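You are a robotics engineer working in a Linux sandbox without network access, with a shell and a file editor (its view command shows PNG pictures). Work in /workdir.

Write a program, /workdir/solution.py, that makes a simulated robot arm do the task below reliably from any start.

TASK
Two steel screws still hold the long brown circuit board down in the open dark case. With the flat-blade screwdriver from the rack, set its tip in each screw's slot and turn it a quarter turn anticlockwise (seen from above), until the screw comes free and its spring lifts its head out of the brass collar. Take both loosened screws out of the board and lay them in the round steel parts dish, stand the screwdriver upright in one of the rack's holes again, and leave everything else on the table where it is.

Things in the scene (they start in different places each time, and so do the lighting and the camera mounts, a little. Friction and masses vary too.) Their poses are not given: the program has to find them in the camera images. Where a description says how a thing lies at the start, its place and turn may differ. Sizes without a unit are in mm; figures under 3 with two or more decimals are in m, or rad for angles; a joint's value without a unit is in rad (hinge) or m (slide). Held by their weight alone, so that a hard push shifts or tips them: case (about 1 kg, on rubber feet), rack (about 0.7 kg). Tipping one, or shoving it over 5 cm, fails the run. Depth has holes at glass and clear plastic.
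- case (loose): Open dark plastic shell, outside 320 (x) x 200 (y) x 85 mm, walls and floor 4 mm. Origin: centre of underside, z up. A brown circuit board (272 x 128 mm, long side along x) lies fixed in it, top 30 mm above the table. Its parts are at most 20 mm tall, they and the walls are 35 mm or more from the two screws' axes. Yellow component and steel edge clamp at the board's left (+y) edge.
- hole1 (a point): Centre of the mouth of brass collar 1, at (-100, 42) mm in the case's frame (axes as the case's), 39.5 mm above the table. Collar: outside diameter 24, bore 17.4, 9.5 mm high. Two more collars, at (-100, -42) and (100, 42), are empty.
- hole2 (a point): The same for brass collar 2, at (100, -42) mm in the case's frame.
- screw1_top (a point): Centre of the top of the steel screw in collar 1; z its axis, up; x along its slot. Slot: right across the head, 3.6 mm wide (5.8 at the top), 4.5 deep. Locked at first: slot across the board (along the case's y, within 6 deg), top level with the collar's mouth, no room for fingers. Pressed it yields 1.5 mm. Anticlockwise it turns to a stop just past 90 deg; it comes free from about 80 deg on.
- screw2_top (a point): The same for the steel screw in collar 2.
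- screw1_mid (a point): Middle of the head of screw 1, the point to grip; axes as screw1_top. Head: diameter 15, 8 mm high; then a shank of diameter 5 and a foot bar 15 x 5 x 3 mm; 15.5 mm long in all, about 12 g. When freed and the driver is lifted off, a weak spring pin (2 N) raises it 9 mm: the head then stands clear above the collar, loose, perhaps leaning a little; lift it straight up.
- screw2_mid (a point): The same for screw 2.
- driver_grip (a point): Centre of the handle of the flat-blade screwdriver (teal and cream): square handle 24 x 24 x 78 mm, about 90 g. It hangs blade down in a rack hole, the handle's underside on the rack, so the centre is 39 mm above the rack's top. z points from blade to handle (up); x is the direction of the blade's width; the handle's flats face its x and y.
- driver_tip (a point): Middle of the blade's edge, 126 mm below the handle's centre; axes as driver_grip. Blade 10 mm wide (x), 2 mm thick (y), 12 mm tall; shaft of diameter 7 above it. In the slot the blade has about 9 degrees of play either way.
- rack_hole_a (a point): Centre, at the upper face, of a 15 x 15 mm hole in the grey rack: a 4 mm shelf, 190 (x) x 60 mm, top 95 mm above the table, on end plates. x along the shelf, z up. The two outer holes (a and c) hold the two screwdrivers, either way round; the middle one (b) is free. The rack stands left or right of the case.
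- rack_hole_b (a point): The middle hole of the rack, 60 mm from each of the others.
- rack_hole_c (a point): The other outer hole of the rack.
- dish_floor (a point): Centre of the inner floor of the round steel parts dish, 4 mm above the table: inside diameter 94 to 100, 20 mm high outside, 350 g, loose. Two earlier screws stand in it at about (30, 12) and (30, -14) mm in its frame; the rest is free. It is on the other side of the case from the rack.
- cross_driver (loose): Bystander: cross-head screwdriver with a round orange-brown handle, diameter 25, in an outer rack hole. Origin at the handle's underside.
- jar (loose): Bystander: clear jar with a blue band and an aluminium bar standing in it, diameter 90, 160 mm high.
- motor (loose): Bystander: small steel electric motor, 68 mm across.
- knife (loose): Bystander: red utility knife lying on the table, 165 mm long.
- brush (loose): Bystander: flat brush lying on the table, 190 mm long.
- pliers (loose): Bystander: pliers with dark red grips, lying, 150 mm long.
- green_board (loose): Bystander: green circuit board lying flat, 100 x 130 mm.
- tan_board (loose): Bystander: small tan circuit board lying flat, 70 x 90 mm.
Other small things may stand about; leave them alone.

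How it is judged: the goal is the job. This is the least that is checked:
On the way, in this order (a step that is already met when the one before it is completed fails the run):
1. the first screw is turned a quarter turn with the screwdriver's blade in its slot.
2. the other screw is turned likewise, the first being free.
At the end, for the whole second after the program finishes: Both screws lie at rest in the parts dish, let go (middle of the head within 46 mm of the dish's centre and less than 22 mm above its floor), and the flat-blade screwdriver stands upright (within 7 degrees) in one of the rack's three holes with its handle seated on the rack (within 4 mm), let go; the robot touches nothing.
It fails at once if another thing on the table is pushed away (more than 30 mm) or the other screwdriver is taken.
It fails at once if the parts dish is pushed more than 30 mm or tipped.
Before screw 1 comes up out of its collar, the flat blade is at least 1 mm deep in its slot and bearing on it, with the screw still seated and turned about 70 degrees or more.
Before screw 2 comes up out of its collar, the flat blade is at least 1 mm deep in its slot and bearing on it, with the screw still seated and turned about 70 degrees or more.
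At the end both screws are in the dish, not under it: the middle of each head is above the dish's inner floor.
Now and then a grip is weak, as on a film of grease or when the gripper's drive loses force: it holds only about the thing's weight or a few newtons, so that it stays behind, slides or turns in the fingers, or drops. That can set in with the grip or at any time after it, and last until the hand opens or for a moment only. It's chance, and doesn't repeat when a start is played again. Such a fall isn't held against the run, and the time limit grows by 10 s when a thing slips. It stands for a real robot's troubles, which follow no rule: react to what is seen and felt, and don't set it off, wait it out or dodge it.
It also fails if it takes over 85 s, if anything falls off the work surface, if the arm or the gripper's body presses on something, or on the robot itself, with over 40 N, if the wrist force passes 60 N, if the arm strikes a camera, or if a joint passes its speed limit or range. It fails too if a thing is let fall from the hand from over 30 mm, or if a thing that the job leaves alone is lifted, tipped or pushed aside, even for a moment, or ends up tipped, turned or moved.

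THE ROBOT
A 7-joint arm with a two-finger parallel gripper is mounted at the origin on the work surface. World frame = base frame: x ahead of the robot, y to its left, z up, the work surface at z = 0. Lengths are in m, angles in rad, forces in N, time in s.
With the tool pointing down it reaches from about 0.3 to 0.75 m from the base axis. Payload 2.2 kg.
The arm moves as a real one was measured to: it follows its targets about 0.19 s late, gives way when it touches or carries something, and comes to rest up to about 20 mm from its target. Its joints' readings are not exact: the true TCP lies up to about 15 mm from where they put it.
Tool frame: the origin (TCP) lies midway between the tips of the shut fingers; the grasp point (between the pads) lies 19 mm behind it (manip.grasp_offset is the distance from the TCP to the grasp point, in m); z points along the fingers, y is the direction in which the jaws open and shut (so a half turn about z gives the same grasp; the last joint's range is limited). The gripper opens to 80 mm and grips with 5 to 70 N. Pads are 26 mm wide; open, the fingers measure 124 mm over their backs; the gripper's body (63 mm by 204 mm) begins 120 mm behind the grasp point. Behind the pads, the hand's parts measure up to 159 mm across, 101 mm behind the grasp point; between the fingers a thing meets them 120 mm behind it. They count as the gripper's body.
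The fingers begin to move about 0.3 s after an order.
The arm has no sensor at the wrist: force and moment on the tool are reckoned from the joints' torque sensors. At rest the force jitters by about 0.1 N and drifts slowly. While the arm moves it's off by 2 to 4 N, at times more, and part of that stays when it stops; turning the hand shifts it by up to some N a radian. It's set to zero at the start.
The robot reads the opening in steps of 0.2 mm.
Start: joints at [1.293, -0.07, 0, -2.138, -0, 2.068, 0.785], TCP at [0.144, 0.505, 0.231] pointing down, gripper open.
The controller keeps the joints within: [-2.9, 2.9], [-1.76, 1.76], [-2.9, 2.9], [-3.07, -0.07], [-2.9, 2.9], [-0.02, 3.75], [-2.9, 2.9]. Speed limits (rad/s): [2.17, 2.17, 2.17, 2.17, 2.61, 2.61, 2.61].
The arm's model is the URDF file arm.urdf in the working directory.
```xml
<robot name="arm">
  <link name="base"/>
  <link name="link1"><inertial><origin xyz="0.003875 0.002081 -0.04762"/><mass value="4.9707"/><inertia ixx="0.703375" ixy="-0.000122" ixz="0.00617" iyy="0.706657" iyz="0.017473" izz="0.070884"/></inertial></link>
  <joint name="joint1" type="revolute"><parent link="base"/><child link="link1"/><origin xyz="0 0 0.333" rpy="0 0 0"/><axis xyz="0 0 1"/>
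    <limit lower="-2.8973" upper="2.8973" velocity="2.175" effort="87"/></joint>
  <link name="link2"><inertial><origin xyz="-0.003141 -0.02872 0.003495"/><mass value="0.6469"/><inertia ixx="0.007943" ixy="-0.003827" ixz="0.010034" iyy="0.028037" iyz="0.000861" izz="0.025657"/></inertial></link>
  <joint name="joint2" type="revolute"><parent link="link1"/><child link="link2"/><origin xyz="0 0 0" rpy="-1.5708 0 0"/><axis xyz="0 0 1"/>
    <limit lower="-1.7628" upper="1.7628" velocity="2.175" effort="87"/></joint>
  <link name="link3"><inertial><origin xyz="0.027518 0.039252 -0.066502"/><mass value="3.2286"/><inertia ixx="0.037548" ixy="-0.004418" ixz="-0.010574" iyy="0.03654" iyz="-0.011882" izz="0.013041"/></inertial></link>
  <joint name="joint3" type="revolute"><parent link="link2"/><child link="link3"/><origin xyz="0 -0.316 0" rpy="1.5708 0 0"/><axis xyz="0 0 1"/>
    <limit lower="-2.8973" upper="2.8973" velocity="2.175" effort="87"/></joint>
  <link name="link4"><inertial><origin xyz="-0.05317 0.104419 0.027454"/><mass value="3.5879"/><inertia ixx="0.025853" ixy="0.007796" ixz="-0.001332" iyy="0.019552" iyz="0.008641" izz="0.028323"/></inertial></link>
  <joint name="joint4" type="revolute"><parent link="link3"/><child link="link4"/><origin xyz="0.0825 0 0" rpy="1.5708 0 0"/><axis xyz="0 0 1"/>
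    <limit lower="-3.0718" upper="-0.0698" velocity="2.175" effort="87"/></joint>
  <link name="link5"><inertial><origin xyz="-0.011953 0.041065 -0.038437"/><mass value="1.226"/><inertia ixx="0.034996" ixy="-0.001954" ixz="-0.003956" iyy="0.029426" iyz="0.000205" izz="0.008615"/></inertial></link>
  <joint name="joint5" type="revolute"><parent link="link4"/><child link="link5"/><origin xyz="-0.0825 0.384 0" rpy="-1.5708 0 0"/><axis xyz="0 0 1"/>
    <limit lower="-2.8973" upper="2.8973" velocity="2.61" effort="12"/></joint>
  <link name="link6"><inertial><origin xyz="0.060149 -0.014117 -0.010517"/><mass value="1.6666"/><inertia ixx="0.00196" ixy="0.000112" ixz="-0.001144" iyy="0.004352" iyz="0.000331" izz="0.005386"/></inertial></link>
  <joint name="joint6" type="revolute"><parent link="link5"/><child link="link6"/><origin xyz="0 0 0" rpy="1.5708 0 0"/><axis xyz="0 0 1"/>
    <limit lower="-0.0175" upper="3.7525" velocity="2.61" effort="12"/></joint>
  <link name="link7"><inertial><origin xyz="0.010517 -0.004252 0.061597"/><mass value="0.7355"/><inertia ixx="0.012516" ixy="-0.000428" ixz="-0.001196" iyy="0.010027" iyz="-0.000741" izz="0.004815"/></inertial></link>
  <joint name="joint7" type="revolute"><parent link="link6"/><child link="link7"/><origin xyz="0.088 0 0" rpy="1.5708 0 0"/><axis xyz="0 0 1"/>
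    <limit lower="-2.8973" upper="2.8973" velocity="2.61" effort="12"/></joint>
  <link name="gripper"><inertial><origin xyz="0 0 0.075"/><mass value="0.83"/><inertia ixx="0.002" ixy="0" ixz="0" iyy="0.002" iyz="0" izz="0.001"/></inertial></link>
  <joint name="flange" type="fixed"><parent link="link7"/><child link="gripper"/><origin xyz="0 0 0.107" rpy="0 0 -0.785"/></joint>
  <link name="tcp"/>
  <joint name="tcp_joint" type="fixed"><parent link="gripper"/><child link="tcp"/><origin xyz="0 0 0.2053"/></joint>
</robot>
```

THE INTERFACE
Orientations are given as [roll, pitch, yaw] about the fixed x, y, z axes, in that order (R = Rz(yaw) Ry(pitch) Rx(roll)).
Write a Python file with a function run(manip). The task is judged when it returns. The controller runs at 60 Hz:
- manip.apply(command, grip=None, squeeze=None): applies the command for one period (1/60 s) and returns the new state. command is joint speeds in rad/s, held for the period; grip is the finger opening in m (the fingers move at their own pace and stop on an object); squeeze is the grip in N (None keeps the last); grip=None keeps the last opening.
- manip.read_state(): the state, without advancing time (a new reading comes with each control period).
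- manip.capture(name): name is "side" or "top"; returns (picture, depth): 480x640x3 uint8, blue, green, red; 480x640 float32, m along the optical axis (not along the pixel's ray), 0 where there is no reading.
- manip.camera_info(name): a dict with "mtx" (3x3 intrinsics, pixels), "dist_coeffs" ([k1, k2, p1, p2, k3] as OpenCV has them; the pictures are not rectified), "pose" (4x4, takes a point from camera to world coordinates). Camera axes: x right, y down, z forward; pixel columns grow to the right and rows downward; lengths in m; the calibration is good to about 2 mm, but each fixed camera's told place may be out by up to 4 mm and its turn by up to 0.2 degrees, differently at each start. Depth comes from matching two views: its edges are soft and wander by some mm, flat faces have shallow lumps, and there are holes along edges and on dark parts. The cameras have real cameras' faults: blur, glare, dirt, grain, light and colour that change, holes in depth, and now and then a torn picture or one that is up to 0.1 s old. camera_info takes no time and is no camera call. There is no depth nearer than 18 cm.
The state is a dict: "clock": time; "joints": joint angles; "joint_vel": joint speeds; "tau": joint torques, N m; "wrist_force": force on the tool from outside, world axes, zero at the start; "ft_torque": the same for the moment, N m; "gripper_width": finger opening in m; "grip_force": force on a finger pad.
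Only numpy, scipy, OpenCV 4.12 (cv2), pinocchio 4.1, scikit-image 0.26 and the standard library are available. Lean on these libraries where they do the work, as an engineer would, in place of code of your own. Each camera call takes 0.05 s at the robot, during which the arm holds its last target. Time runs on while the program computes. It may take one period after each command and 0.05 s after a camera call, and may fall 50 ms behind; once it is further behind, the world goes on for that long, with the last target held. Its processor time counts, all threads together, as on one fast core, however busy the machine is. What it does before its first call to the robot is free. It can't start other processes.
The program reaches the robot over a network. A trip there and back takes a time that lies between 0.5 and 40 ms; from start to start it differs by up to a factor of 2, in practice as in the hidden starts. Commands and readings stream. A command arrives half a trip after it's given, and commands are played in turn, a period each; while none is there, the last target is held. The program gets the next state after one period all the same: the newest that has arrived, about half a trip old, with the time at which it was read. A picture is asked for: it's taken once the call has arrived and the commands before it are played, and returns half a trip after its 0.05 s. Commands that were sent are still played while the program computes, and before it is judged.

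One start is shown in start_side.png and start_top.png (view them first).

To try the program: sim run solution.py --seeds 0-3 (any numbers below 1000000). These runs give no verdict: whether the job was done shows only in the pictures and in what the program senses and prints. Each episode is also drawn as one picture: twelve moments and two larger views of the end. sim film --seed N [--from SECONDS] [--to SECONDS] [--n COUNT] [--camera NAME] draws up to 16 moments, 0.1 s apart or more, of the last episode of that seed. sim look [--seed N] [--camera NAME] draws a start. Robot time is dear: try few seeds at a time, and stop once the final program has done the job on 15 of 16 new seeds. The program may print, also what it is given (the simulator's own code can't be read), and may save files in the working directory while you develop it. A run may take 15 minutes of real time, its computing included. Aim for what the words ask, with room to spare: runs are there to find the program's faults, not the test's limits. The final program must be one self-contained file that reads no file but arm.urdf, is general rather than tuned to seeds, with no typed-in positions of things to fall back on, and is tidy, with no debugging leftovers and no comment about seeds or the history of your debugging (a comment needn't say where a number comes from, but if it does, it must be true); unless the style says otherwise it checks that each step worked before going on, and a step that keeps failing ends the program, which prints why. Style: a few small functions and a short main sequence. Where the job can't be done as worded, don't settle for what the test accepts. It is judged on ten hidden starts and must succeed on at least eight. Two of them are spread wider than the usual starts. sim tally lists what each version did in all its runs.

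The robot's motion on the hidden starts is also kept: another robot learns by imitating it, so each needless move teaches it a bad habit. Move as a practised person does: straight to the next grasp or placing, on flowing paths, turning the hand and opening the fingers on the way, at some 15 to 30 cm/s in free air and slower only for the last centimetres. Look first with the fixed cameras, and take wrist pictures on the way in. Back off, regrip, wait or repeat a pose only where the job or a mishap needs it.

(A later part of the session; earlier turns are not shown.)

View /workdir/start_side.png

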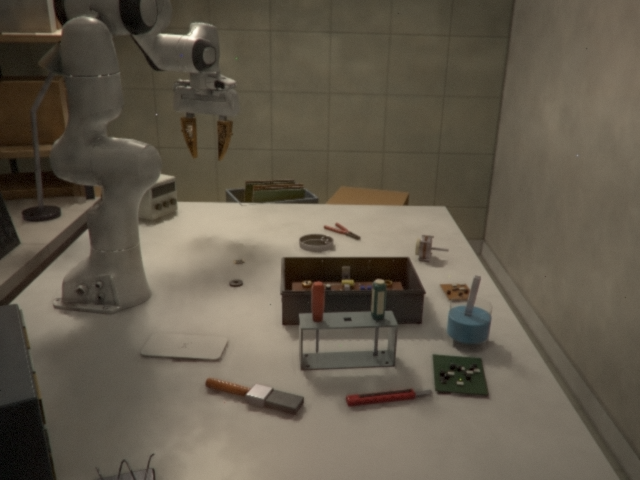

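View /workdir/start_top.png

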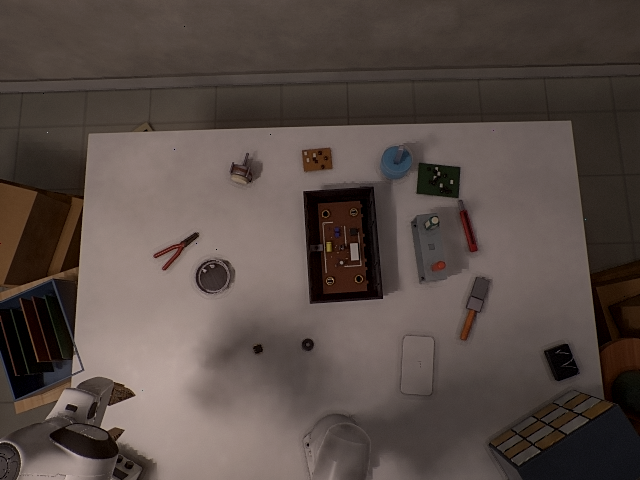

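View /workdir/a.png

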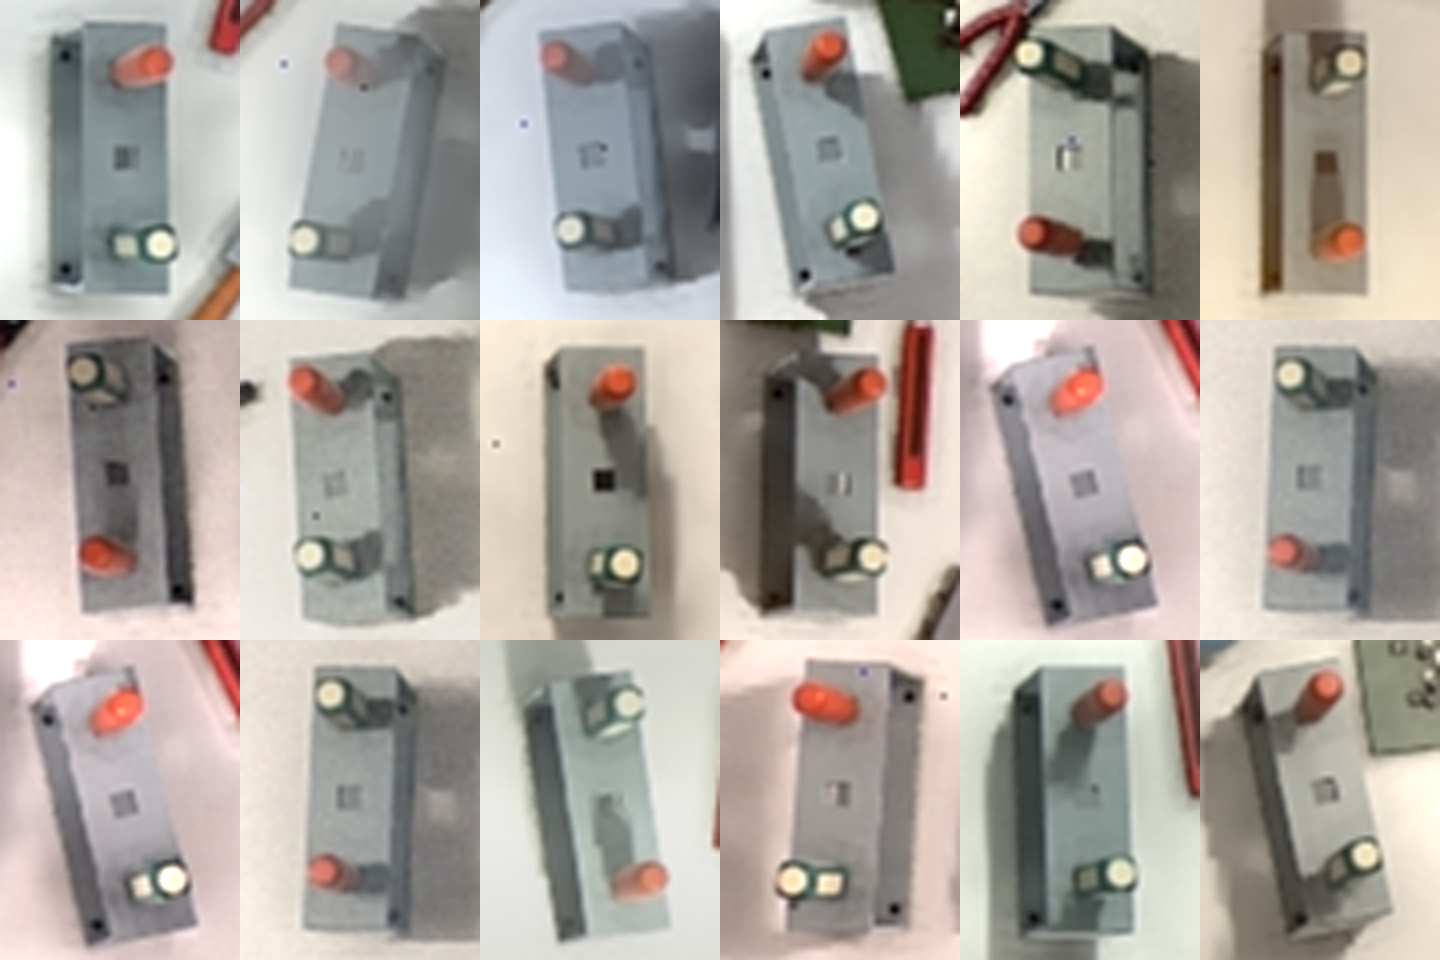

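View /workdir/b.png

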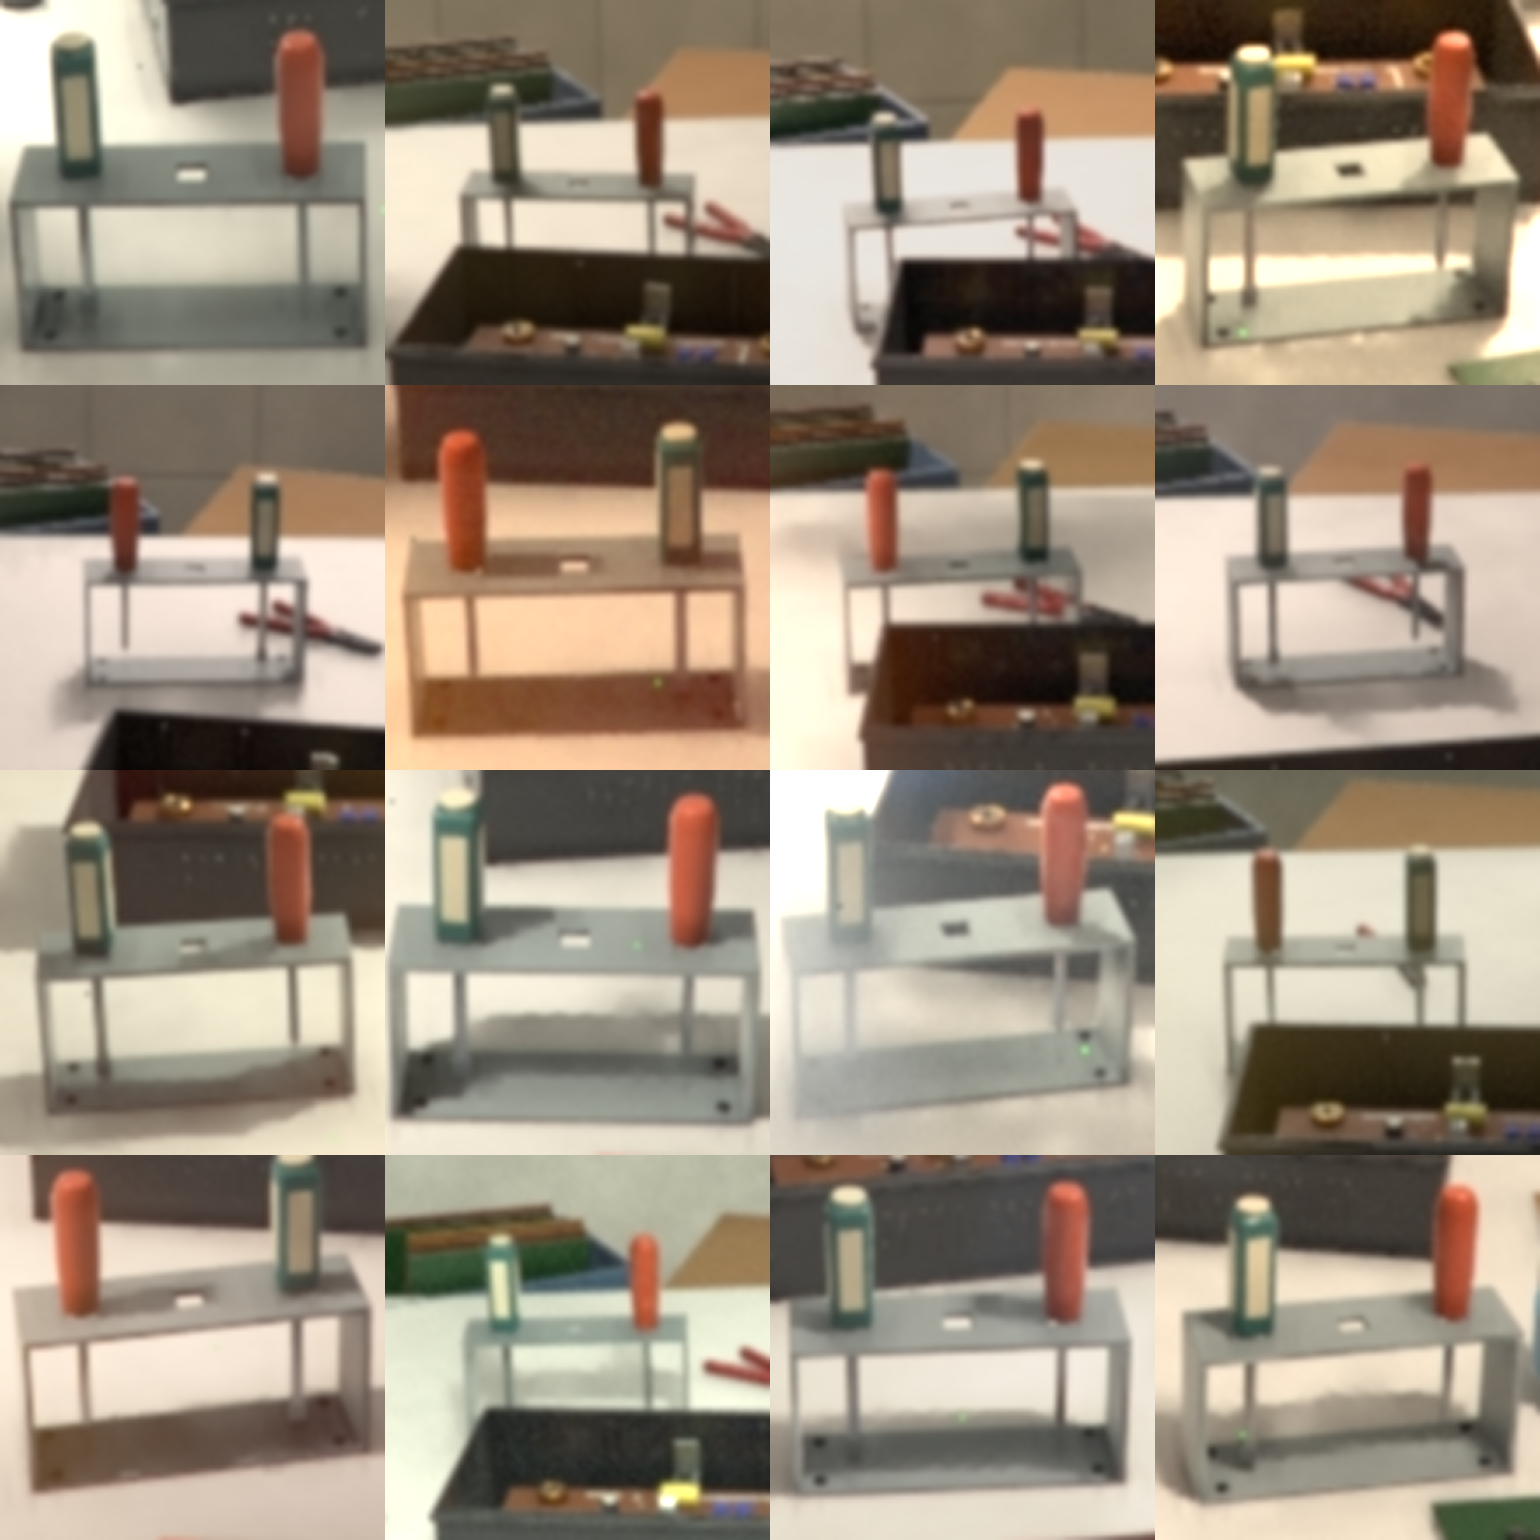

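```bash
cd /workdir; mkdir -p e; cat > ex1.py <<'E'
import numpy as np, pickle, pinocchio as pin
M=pin.buildModelFromUrdf('arm.urdf');D=M.createData();F=M.getFrameId('tcp')
Q0=np.array([1.293,-0.07,0,-2.138,0,2.068,0.785])
def fk(q):
    pin.framesForwardKinematics(M,D,q);return D.oMf[F].translation.copy(),D.oMf[F].rotation.copy()
def down(y): return pin.rpy.rpyToMatrix(np.pi,0,y)
def ik(q,p,R):
    for _ in range(3):
        a,B=fk(q);J=pin.computeFrameJacobian(M,D,q,F,pin.LOCAL_WORLD_ALIGNED)
        e=np.r_[p-a,pin.log3(R@B.T)];Ji=np.linalg.pinv(J)
        n=np.zeros(7);n[2]=-q[2]*.1
        q=q+Ji@e+n-Ji@J@n
    return q
def run(m):
    L=[];pics=[]
    S=dict(q=Q0.copy());S['p'],R=fk(Q0);S['y']=np.arctan2(R[1,0],R[0,0]);print(S)
    def step(p,y,g=None):
        q=ik(S['q'],p,down(y));s=m.apply((q-S['q'])*60,g);S.update(q=q,p=p,y=y);L.append((q,s));return s
    def go(p,y,T,g=None,lin=False):
        p0,y0=S['p'],S['y'];n=int(T*60)
        for i in range(1,n+1):
            t=i/n;u=t if lin else t**3*(10-15*t+6*t*t);s=step(p0+u*(np.array(p)-p0),y0+u*(y-y0),g)
            if s['wrist_force'][2]>20 and p[2]<p0[2]: return
    def hold(T): go(S['p'],S['y'],T)
    def snap(): pics.append((m.read_state(),m.capture('top'),m.capture('side')))
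    snap()
    for p,y in(((.45,.3,.25),0),((.45,0.0,.25),np.pi/2),((.65,0,.25),0),((.5,-.3,.25),-np.pi/2),((.5,-.3,.25),0),((.33,.15,.15),0)):
        go(p,y,1.8,.04);hold(.8);snap()
    p=np.array([.33,.15,.15])
    for d in([.01,0,0],[-.01,0,0],[0,.01,0],[0,-.01,0]):
        p=p+d;go(p,0,1.,0,True);hold(.4)
    go([.33,.15,.04],0,1.);go([.33,.15,-.06],0,4,lin=True);hold(.5);snap();go([.33,.15,.1],0,1.5);hold(.5)
    pickle.dump((L,pics,m.camera_info('top'),m.camera_info('side')),open('e/ex1.pkl','wb'))
E
sim run ex1.py --seeds 0
cat > plot.py <<'E'
import cv2,numpy as np
def plot(t,rows,fn,W=1500,H=190):
    out=[]
    for name,Y in rows:
        Y=np.asarray(Y,float).reshape(len(t),-1);im=np.full((H,W,3),255,'u1');lo,hi=np.nanmin(Y),np.nanmax(Y);hi+=1e-9
        X=((t-t[0])/(t[-1]-t[0])*(W-70)+60)
        st=1 if t[-1]-t[0]<40 else 2
        for s in np.arange(np.ceil(t[0]),t[-1],st):
            x=int(np.interp(s,t,X));cv2.line(im,(x,0),(x,H),(230,)*3);cv2.putText(im,'%d'%s,(x,H-3),0,.35,(0,0,0))
        for v in np.linspace(lo,hi,5):
            y=int(H-12-(v-lo)/(hi-lo)*(H-24));cv2.line(im,(60,y),(W,y),(230,)*3);cv2.putText(im,'%.4g'%v,(0,y+3),0,.38,(0,0,0))
        for k in range(Y.shape[1]):
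            y=H-12-(Y[:,k]-lo)/(hi-lo)*(H-24)
            cv2.polylines(im,[np.c_[X,y].astype('i4')],False,[(0,0,220),(0,160,0),(220,0,0),(0,160,200),(200,0,200),(160,160,0),(0,0,0)][k],1,cv2.LINE_AA)
        cv2.putText(im,name,(70,12),0,.5,(0,0,0));out.append(im)
    cv2.imwrite(fn,np.vstack(out))
E
cat > an1.py <<'E'
from ex1 import *;from plot import *
L,pics,ti,si=pickle.load(open('e/ex1.pkl','rb'))
t=np.array([s['clock'] for q,s in L]);qt=np.array([q for q,s in L]);g=lambda k:np.array([s[k] for q,s in L]);q=g('joints')
pt=np.array([fk(a)[0] for a in qt]);p=np.array([fk(a)[0] for a in q])
plot(t,[('p',p),('err mm',np.clip((p-pt)*1e3,-25,25)),('qerr',np.clip(q-qt,-.03,.03)),('F',g('wrist_force')),('M',g('ft_torque')),('w',g('gripper_width'))],'a.png')
k=(t>16)&(t<22.5)
plot(t[k],[('xyz'[i],np.c_[pt[k,i],p[k,i]]*1e3) for i in range(3)]+[('qerr',(q-qt)[k])],'c.png')
cv2.imwrite('b.png',np.vstack([np.hstack([np.hstack([a[1][0][100:440,100:520],a[2][0][40:380,130:510]]) for a in pics[i:i+2]]) for i in range(0,8,2)]))
E
python an1.py
```

View /workdir/a.png

View /workdir/b.png

View /workdir/c.png

```text
seed 0: ran (29.16 s, 0.05 s of it while the program computed)
  peaks (forces smoothed over 0.04 s; joint_speed as a share of its limit): {'wrist_N': 25.64, 'joint_speed': 0.82}
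  printed:
    {'q': array([ 1.293, -0.07 ,  0.   , -2.138,  0.   ,  2.068,  0.785]), 'p': array([0.14398458, 0.50492297, 0.23105093]), 'y': np.float64(1.2930005138288478)}
seed 0 drawn, picture: /workdir/pics/film_17_0.png
1 run
```

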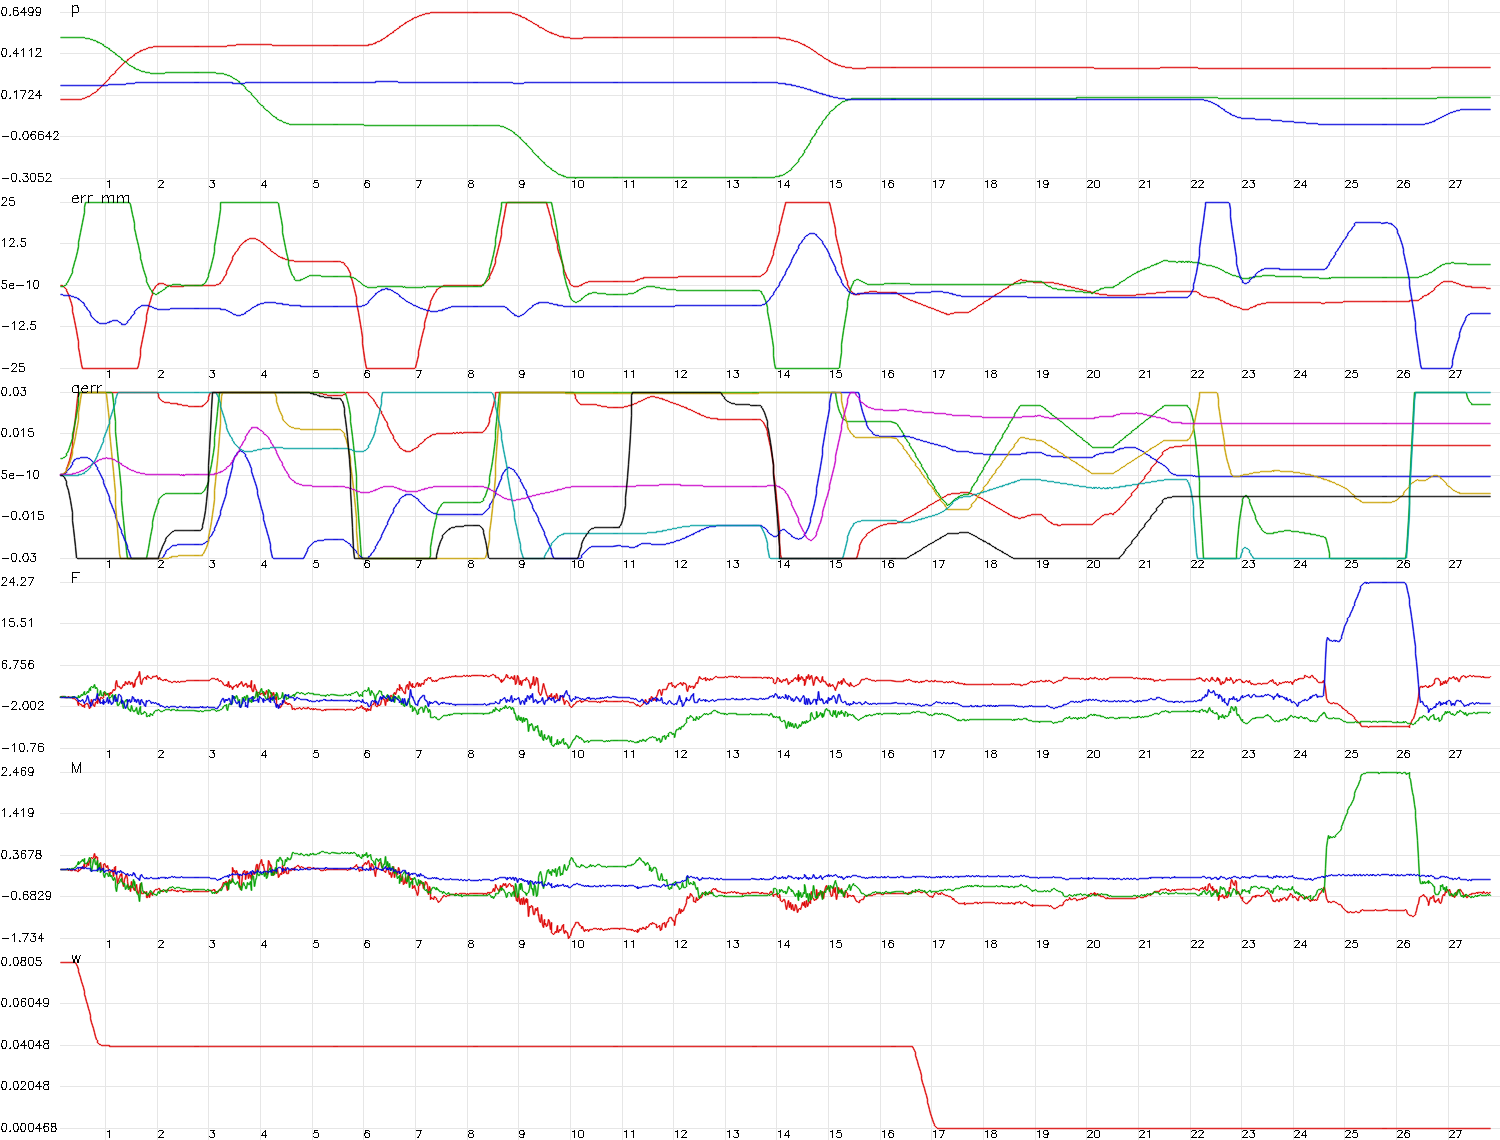

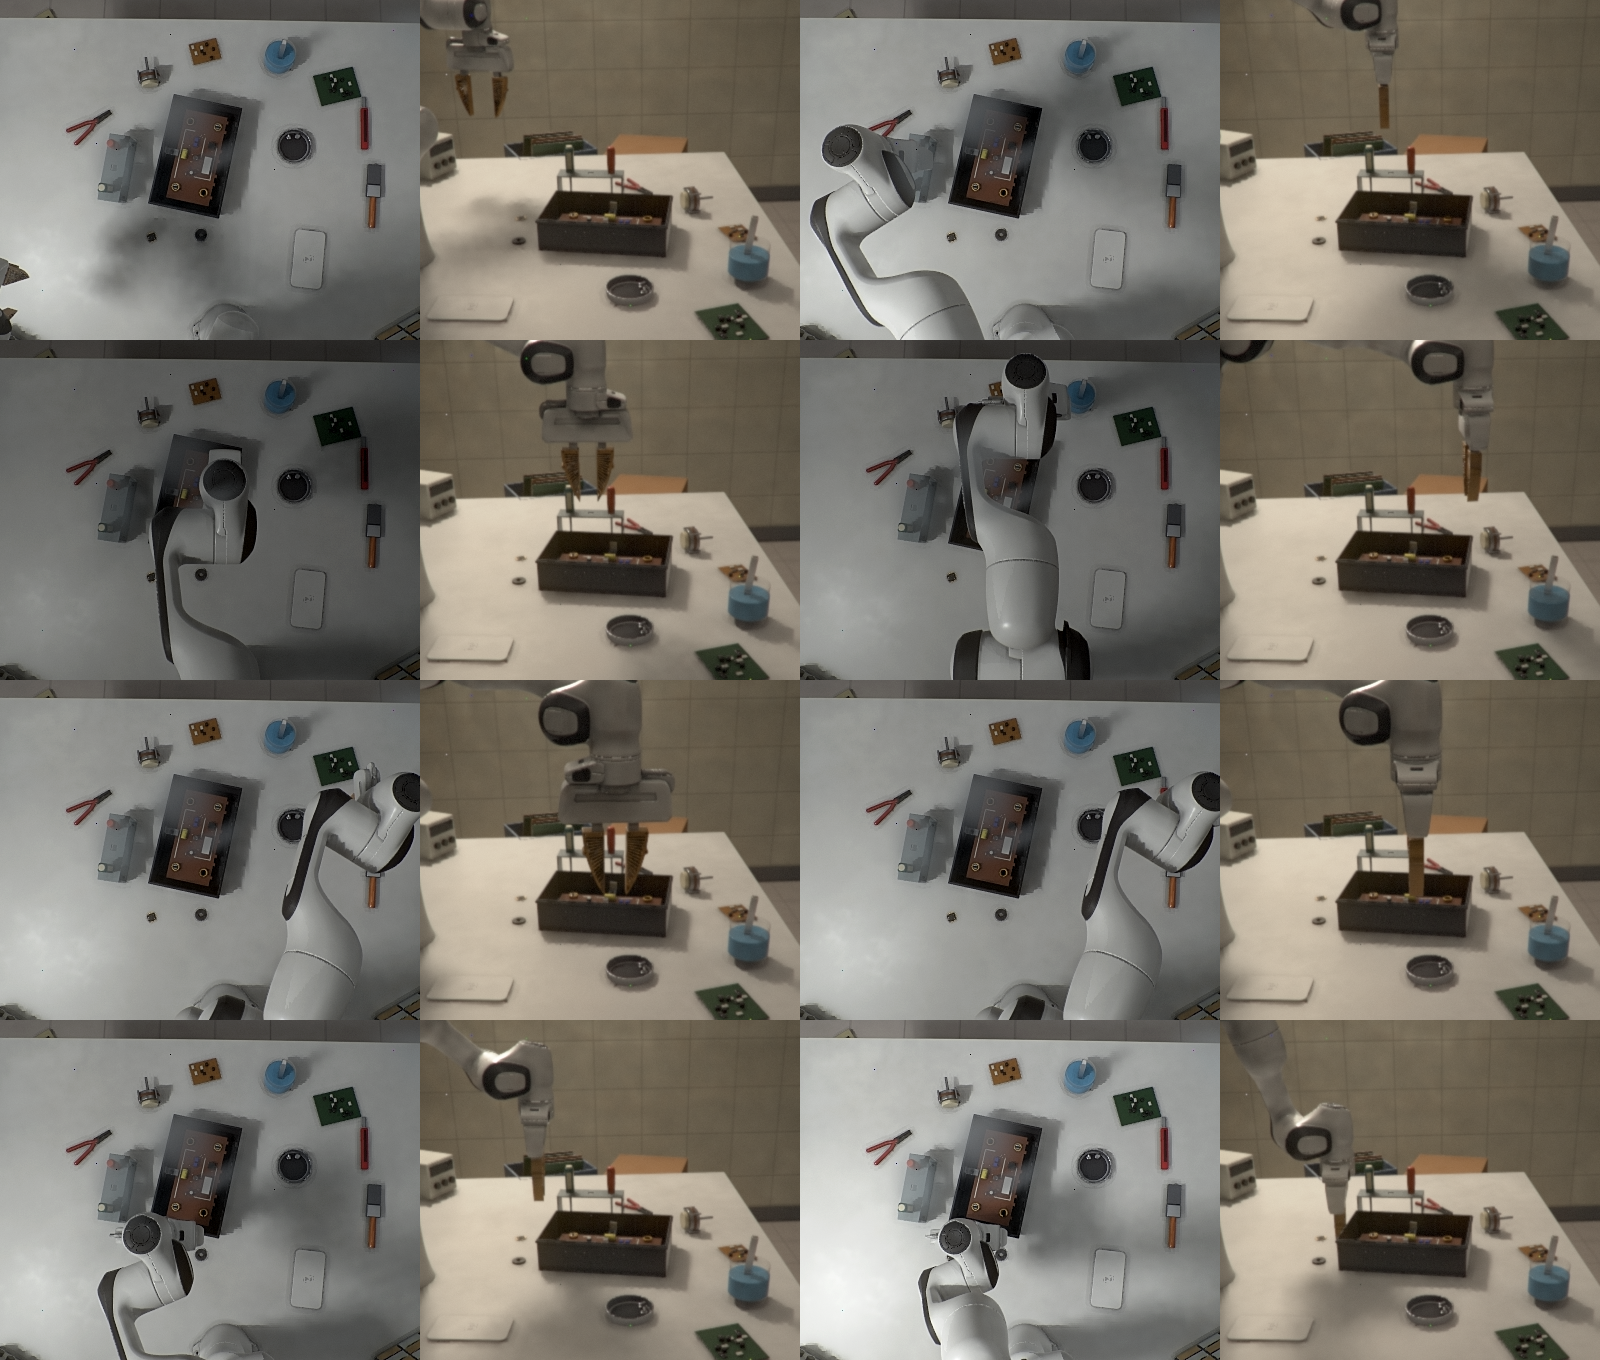

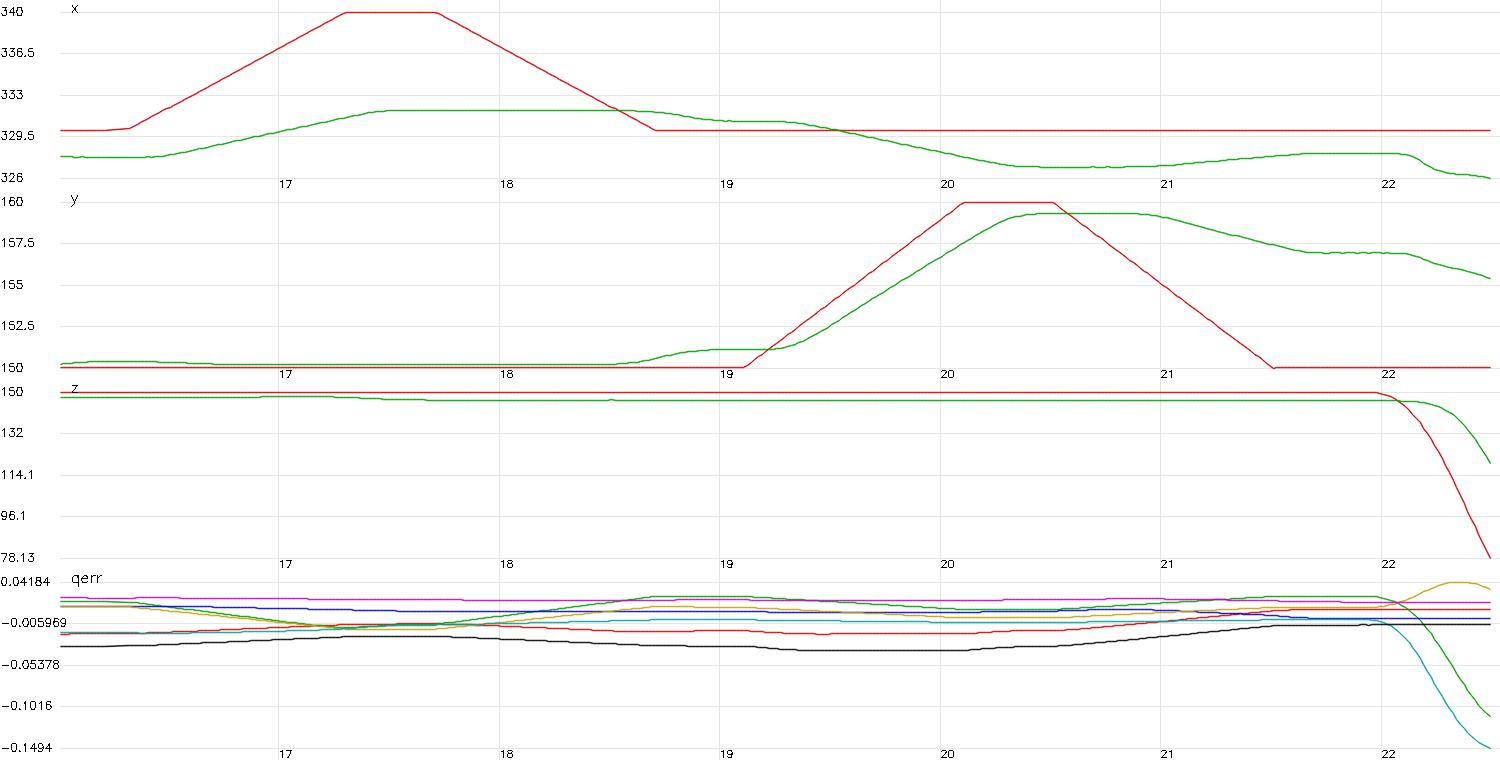

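```bash
cd /workdir; cat > an2.py <<'E'
from ex1 import *;from plot import *
from scipy.signal import savgol_filter as sg
from scipy.optimize import least_squares
np.set_printoptions(precision=3,suppress=True,linewidth=150)
L,pics,ti,si=pickle.load(open('e/ex1.pkl','rb'))
t=np.array([s['clock'] for q,s in L]);qt=np.array([q for q,s in L]);g=lambda k:np.array([s[k] for q,s in L]);q=g('joints');v=g('joint_vel');tau=g('tau')
print(np.diff(t)[:12],np.unique(np.round(np.diff(t),3),return_counts=True));print(q[165:172]*1e3, v[165:172])
a=sg(v,9,2,deriv=1,delta=1/60,axis=0)
dyn=np.array([pin.rnea(M,D,*x).copy() for x in zip(q,v,a)]);G=np.array([pin.computeGeneralizedGravity(M,D,x).copy() for x in q])
J=np.array([pin.computeFrameJacobian(M,D,x,M.getFrameId('gripper'),pin.LOCAL_WORLD_ALIGNED) for x in q])
ok=t<24.3
for d in range(0,6):
  e=np.roll(qt,d,0)-q
  def parts(x):
    Kq,Kx,Dq,Dx,fc,b,c=x[:7],np.repeat(x[7:9],3),x[9:16],np.repeat(x[16:18],3),x[18:25],x[25:32],x[32]
    Jx=J.copy();Jx[:,:3]+=np.cross(J[:,3:],np.array([0,0,-c])[None,:,None],axis=1)
    u=Kq*e-Dq*v+np.einsum('nij,ni->nj',Jx,Kx*np.einsum('nij,nj->ni',Jx,e)-Dx*np.einsum('nij,nj->ni',Jx,v))-(dyn-G)-b
    return u,fc*np.sign(v)
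  def r(x):
    u,f=parts(x);return np.r_[((u-f)*(abs(v)>.02))[ok].ravel(),(x[7]-750)*10]
  x0=np.r_[40,30,50,25,35,25,10,750,15,4,6,5,5,3,2,1,37,2,np.ones(7),np.zeros(7),0]
  s=least_squares(r,x0,loss='soft_l1',f_scale=.1);print(d,s.cost,s.x)
  if d==0 or s.cost<best.cost: best=s;U=parts(s.x)
plot(t,[(str(j),np.c_[U[0][:,j].clip(-3,3),U[1][:,j]*(abs(v[:,j])>.01),(tau-dyn)[:,j].clip(-3,3)]) for j in range(7)],'a.png')
E
python an2.py
```

View /workdir/a.png

```text
[0.017 0.017 0.017 0.017 0.017 0.017 0.017 0.017 0.017 0.017 0.017 0.017] (array([0.017, 0.117, 0.125]), array([1612,    6,    1]))
[[  612.811   -44.705   -25.127 -2079.847    -0.005  2047.684  1352.986]
 [  612.786   -44.709   -25.125 -2079.841     0.006  2047.679  1352.985]
 [  612.765   -44.716   -25.132 -2079.852     0.011  2047.656  1352.989]
 [  612.731   -44.713   -25.139 -2079.837     0.001  2047.631  1352.98 ]
 [  612.654   -44.713   -25.144 -2079.854    -0.008  2047.571  1352.97 ]
 [  612.567   -44.698   -25.135 -2079.849    -0.013  2047.507  1352.968]
 [  612.42    -44.696   -25.132 -2079.843     0.014  2047.425  1352.971]] [[ 0.002 -0.003 -0.002  0.     0.002  0.001  0.001]
 [-0.002  0.    -0.    -0.003 -0.001 -0.005  0.001]
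 [-0.004 -0.001  0.002 -0.001 -0.001  0.002  0.001]
 [-0.003  0.002  0.001 -0.001  0.002 -0.002 -0.001]
 [-0.003 -0.001 -0.001 -0.    -0.003 -0.003 -0.001]
 [-0.006  0.002 -0.001  0.005  0.003 -0.003  0.002]
 [-0.008 -0.    -0.003 -0.     0.    -0.003 -0.002]]
0 155.26149014790838 [-229.494  -42.528  -60.36    -4.193    2.684   21.395   -0.475  749.997    0.63   -41.822   -9.049    5.192    0.063   -0.301    3.889   -0.023
  139.725    0.045   -3.468    0.573   -0.957    0.587    0.104    0.323    0.005    1.276   -2.197   -0.48     2.248    0.015    0.127    0.005
   -0.053]
1 135.07653903480613 [-219.336  -41.734  -63.548    0.403   -1.239   22.223   -1.423  749.997    1.782  -36.889   -8.38    -0.196    1.103   -0.982    3.727   -0.144
  130.026    0.204   -3.374    0.543   -0.929    0.704    0.051    0.357    0.003    1.261   -2.208   -0.385    2.211    0.047    0.122    0.007
   -0.048]
2 116.74742889258947 [-200.278  -39.955  -66.137    5.897   -5.199   23.565   -2.655  749.997    3.557  -30.878   -7.465   -5.146    2.215   -1.682    3.591   -0.275
  119.575    0.424   -3.119    0.559   -0.834    0.848    0.002    0.414    0.006    1.2     -2.197   -0.315    2.174    0.082    0.113    0.009
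   -0.042]
3 99.9621193100828 [-163.868  -35.817  -64.036   12.565    2.488   25.818   -3.728  749.998    6.312  -23.053   -6.125   -7.897    3.452   -0.954    3.483   -0.349
  107.609    0.739   -2.543    0.688   -0.673    1.019    0.142    0.509    0.029    1.033   -2.17    -0.287    2.133    0.039    0.098    0.009
   -0.034]
4 83.42370003802111 [-86.702 -25.397 -51.079  20.952  32.741  30.014  -2.052 749.998  11.216 -11.734  -3.798  -7.533   4.93    1.971   3.433  -0.097  93.037   1.303
  -1.198   1.044  -0.409   1.219   0.651   0.689   0.158   0.609  -2.183  -0.26    2.084  -0.149   0.069  -0.002  -0.024]
5 65.09677688773104 [ 16.319  -2.708 -22.356  33.499   1.143  35.601   7.413 749.998  20.452  -0.131   0.461  -3.812   7.005  -1.457   3.22    0.835  75.024   2.305
   0.647   1.665   0.018   1.476   0.274   0.971   0.568   0.019  -2.384  -0.201   2.028   0.183   0.042  -0.034  -0.012]
```

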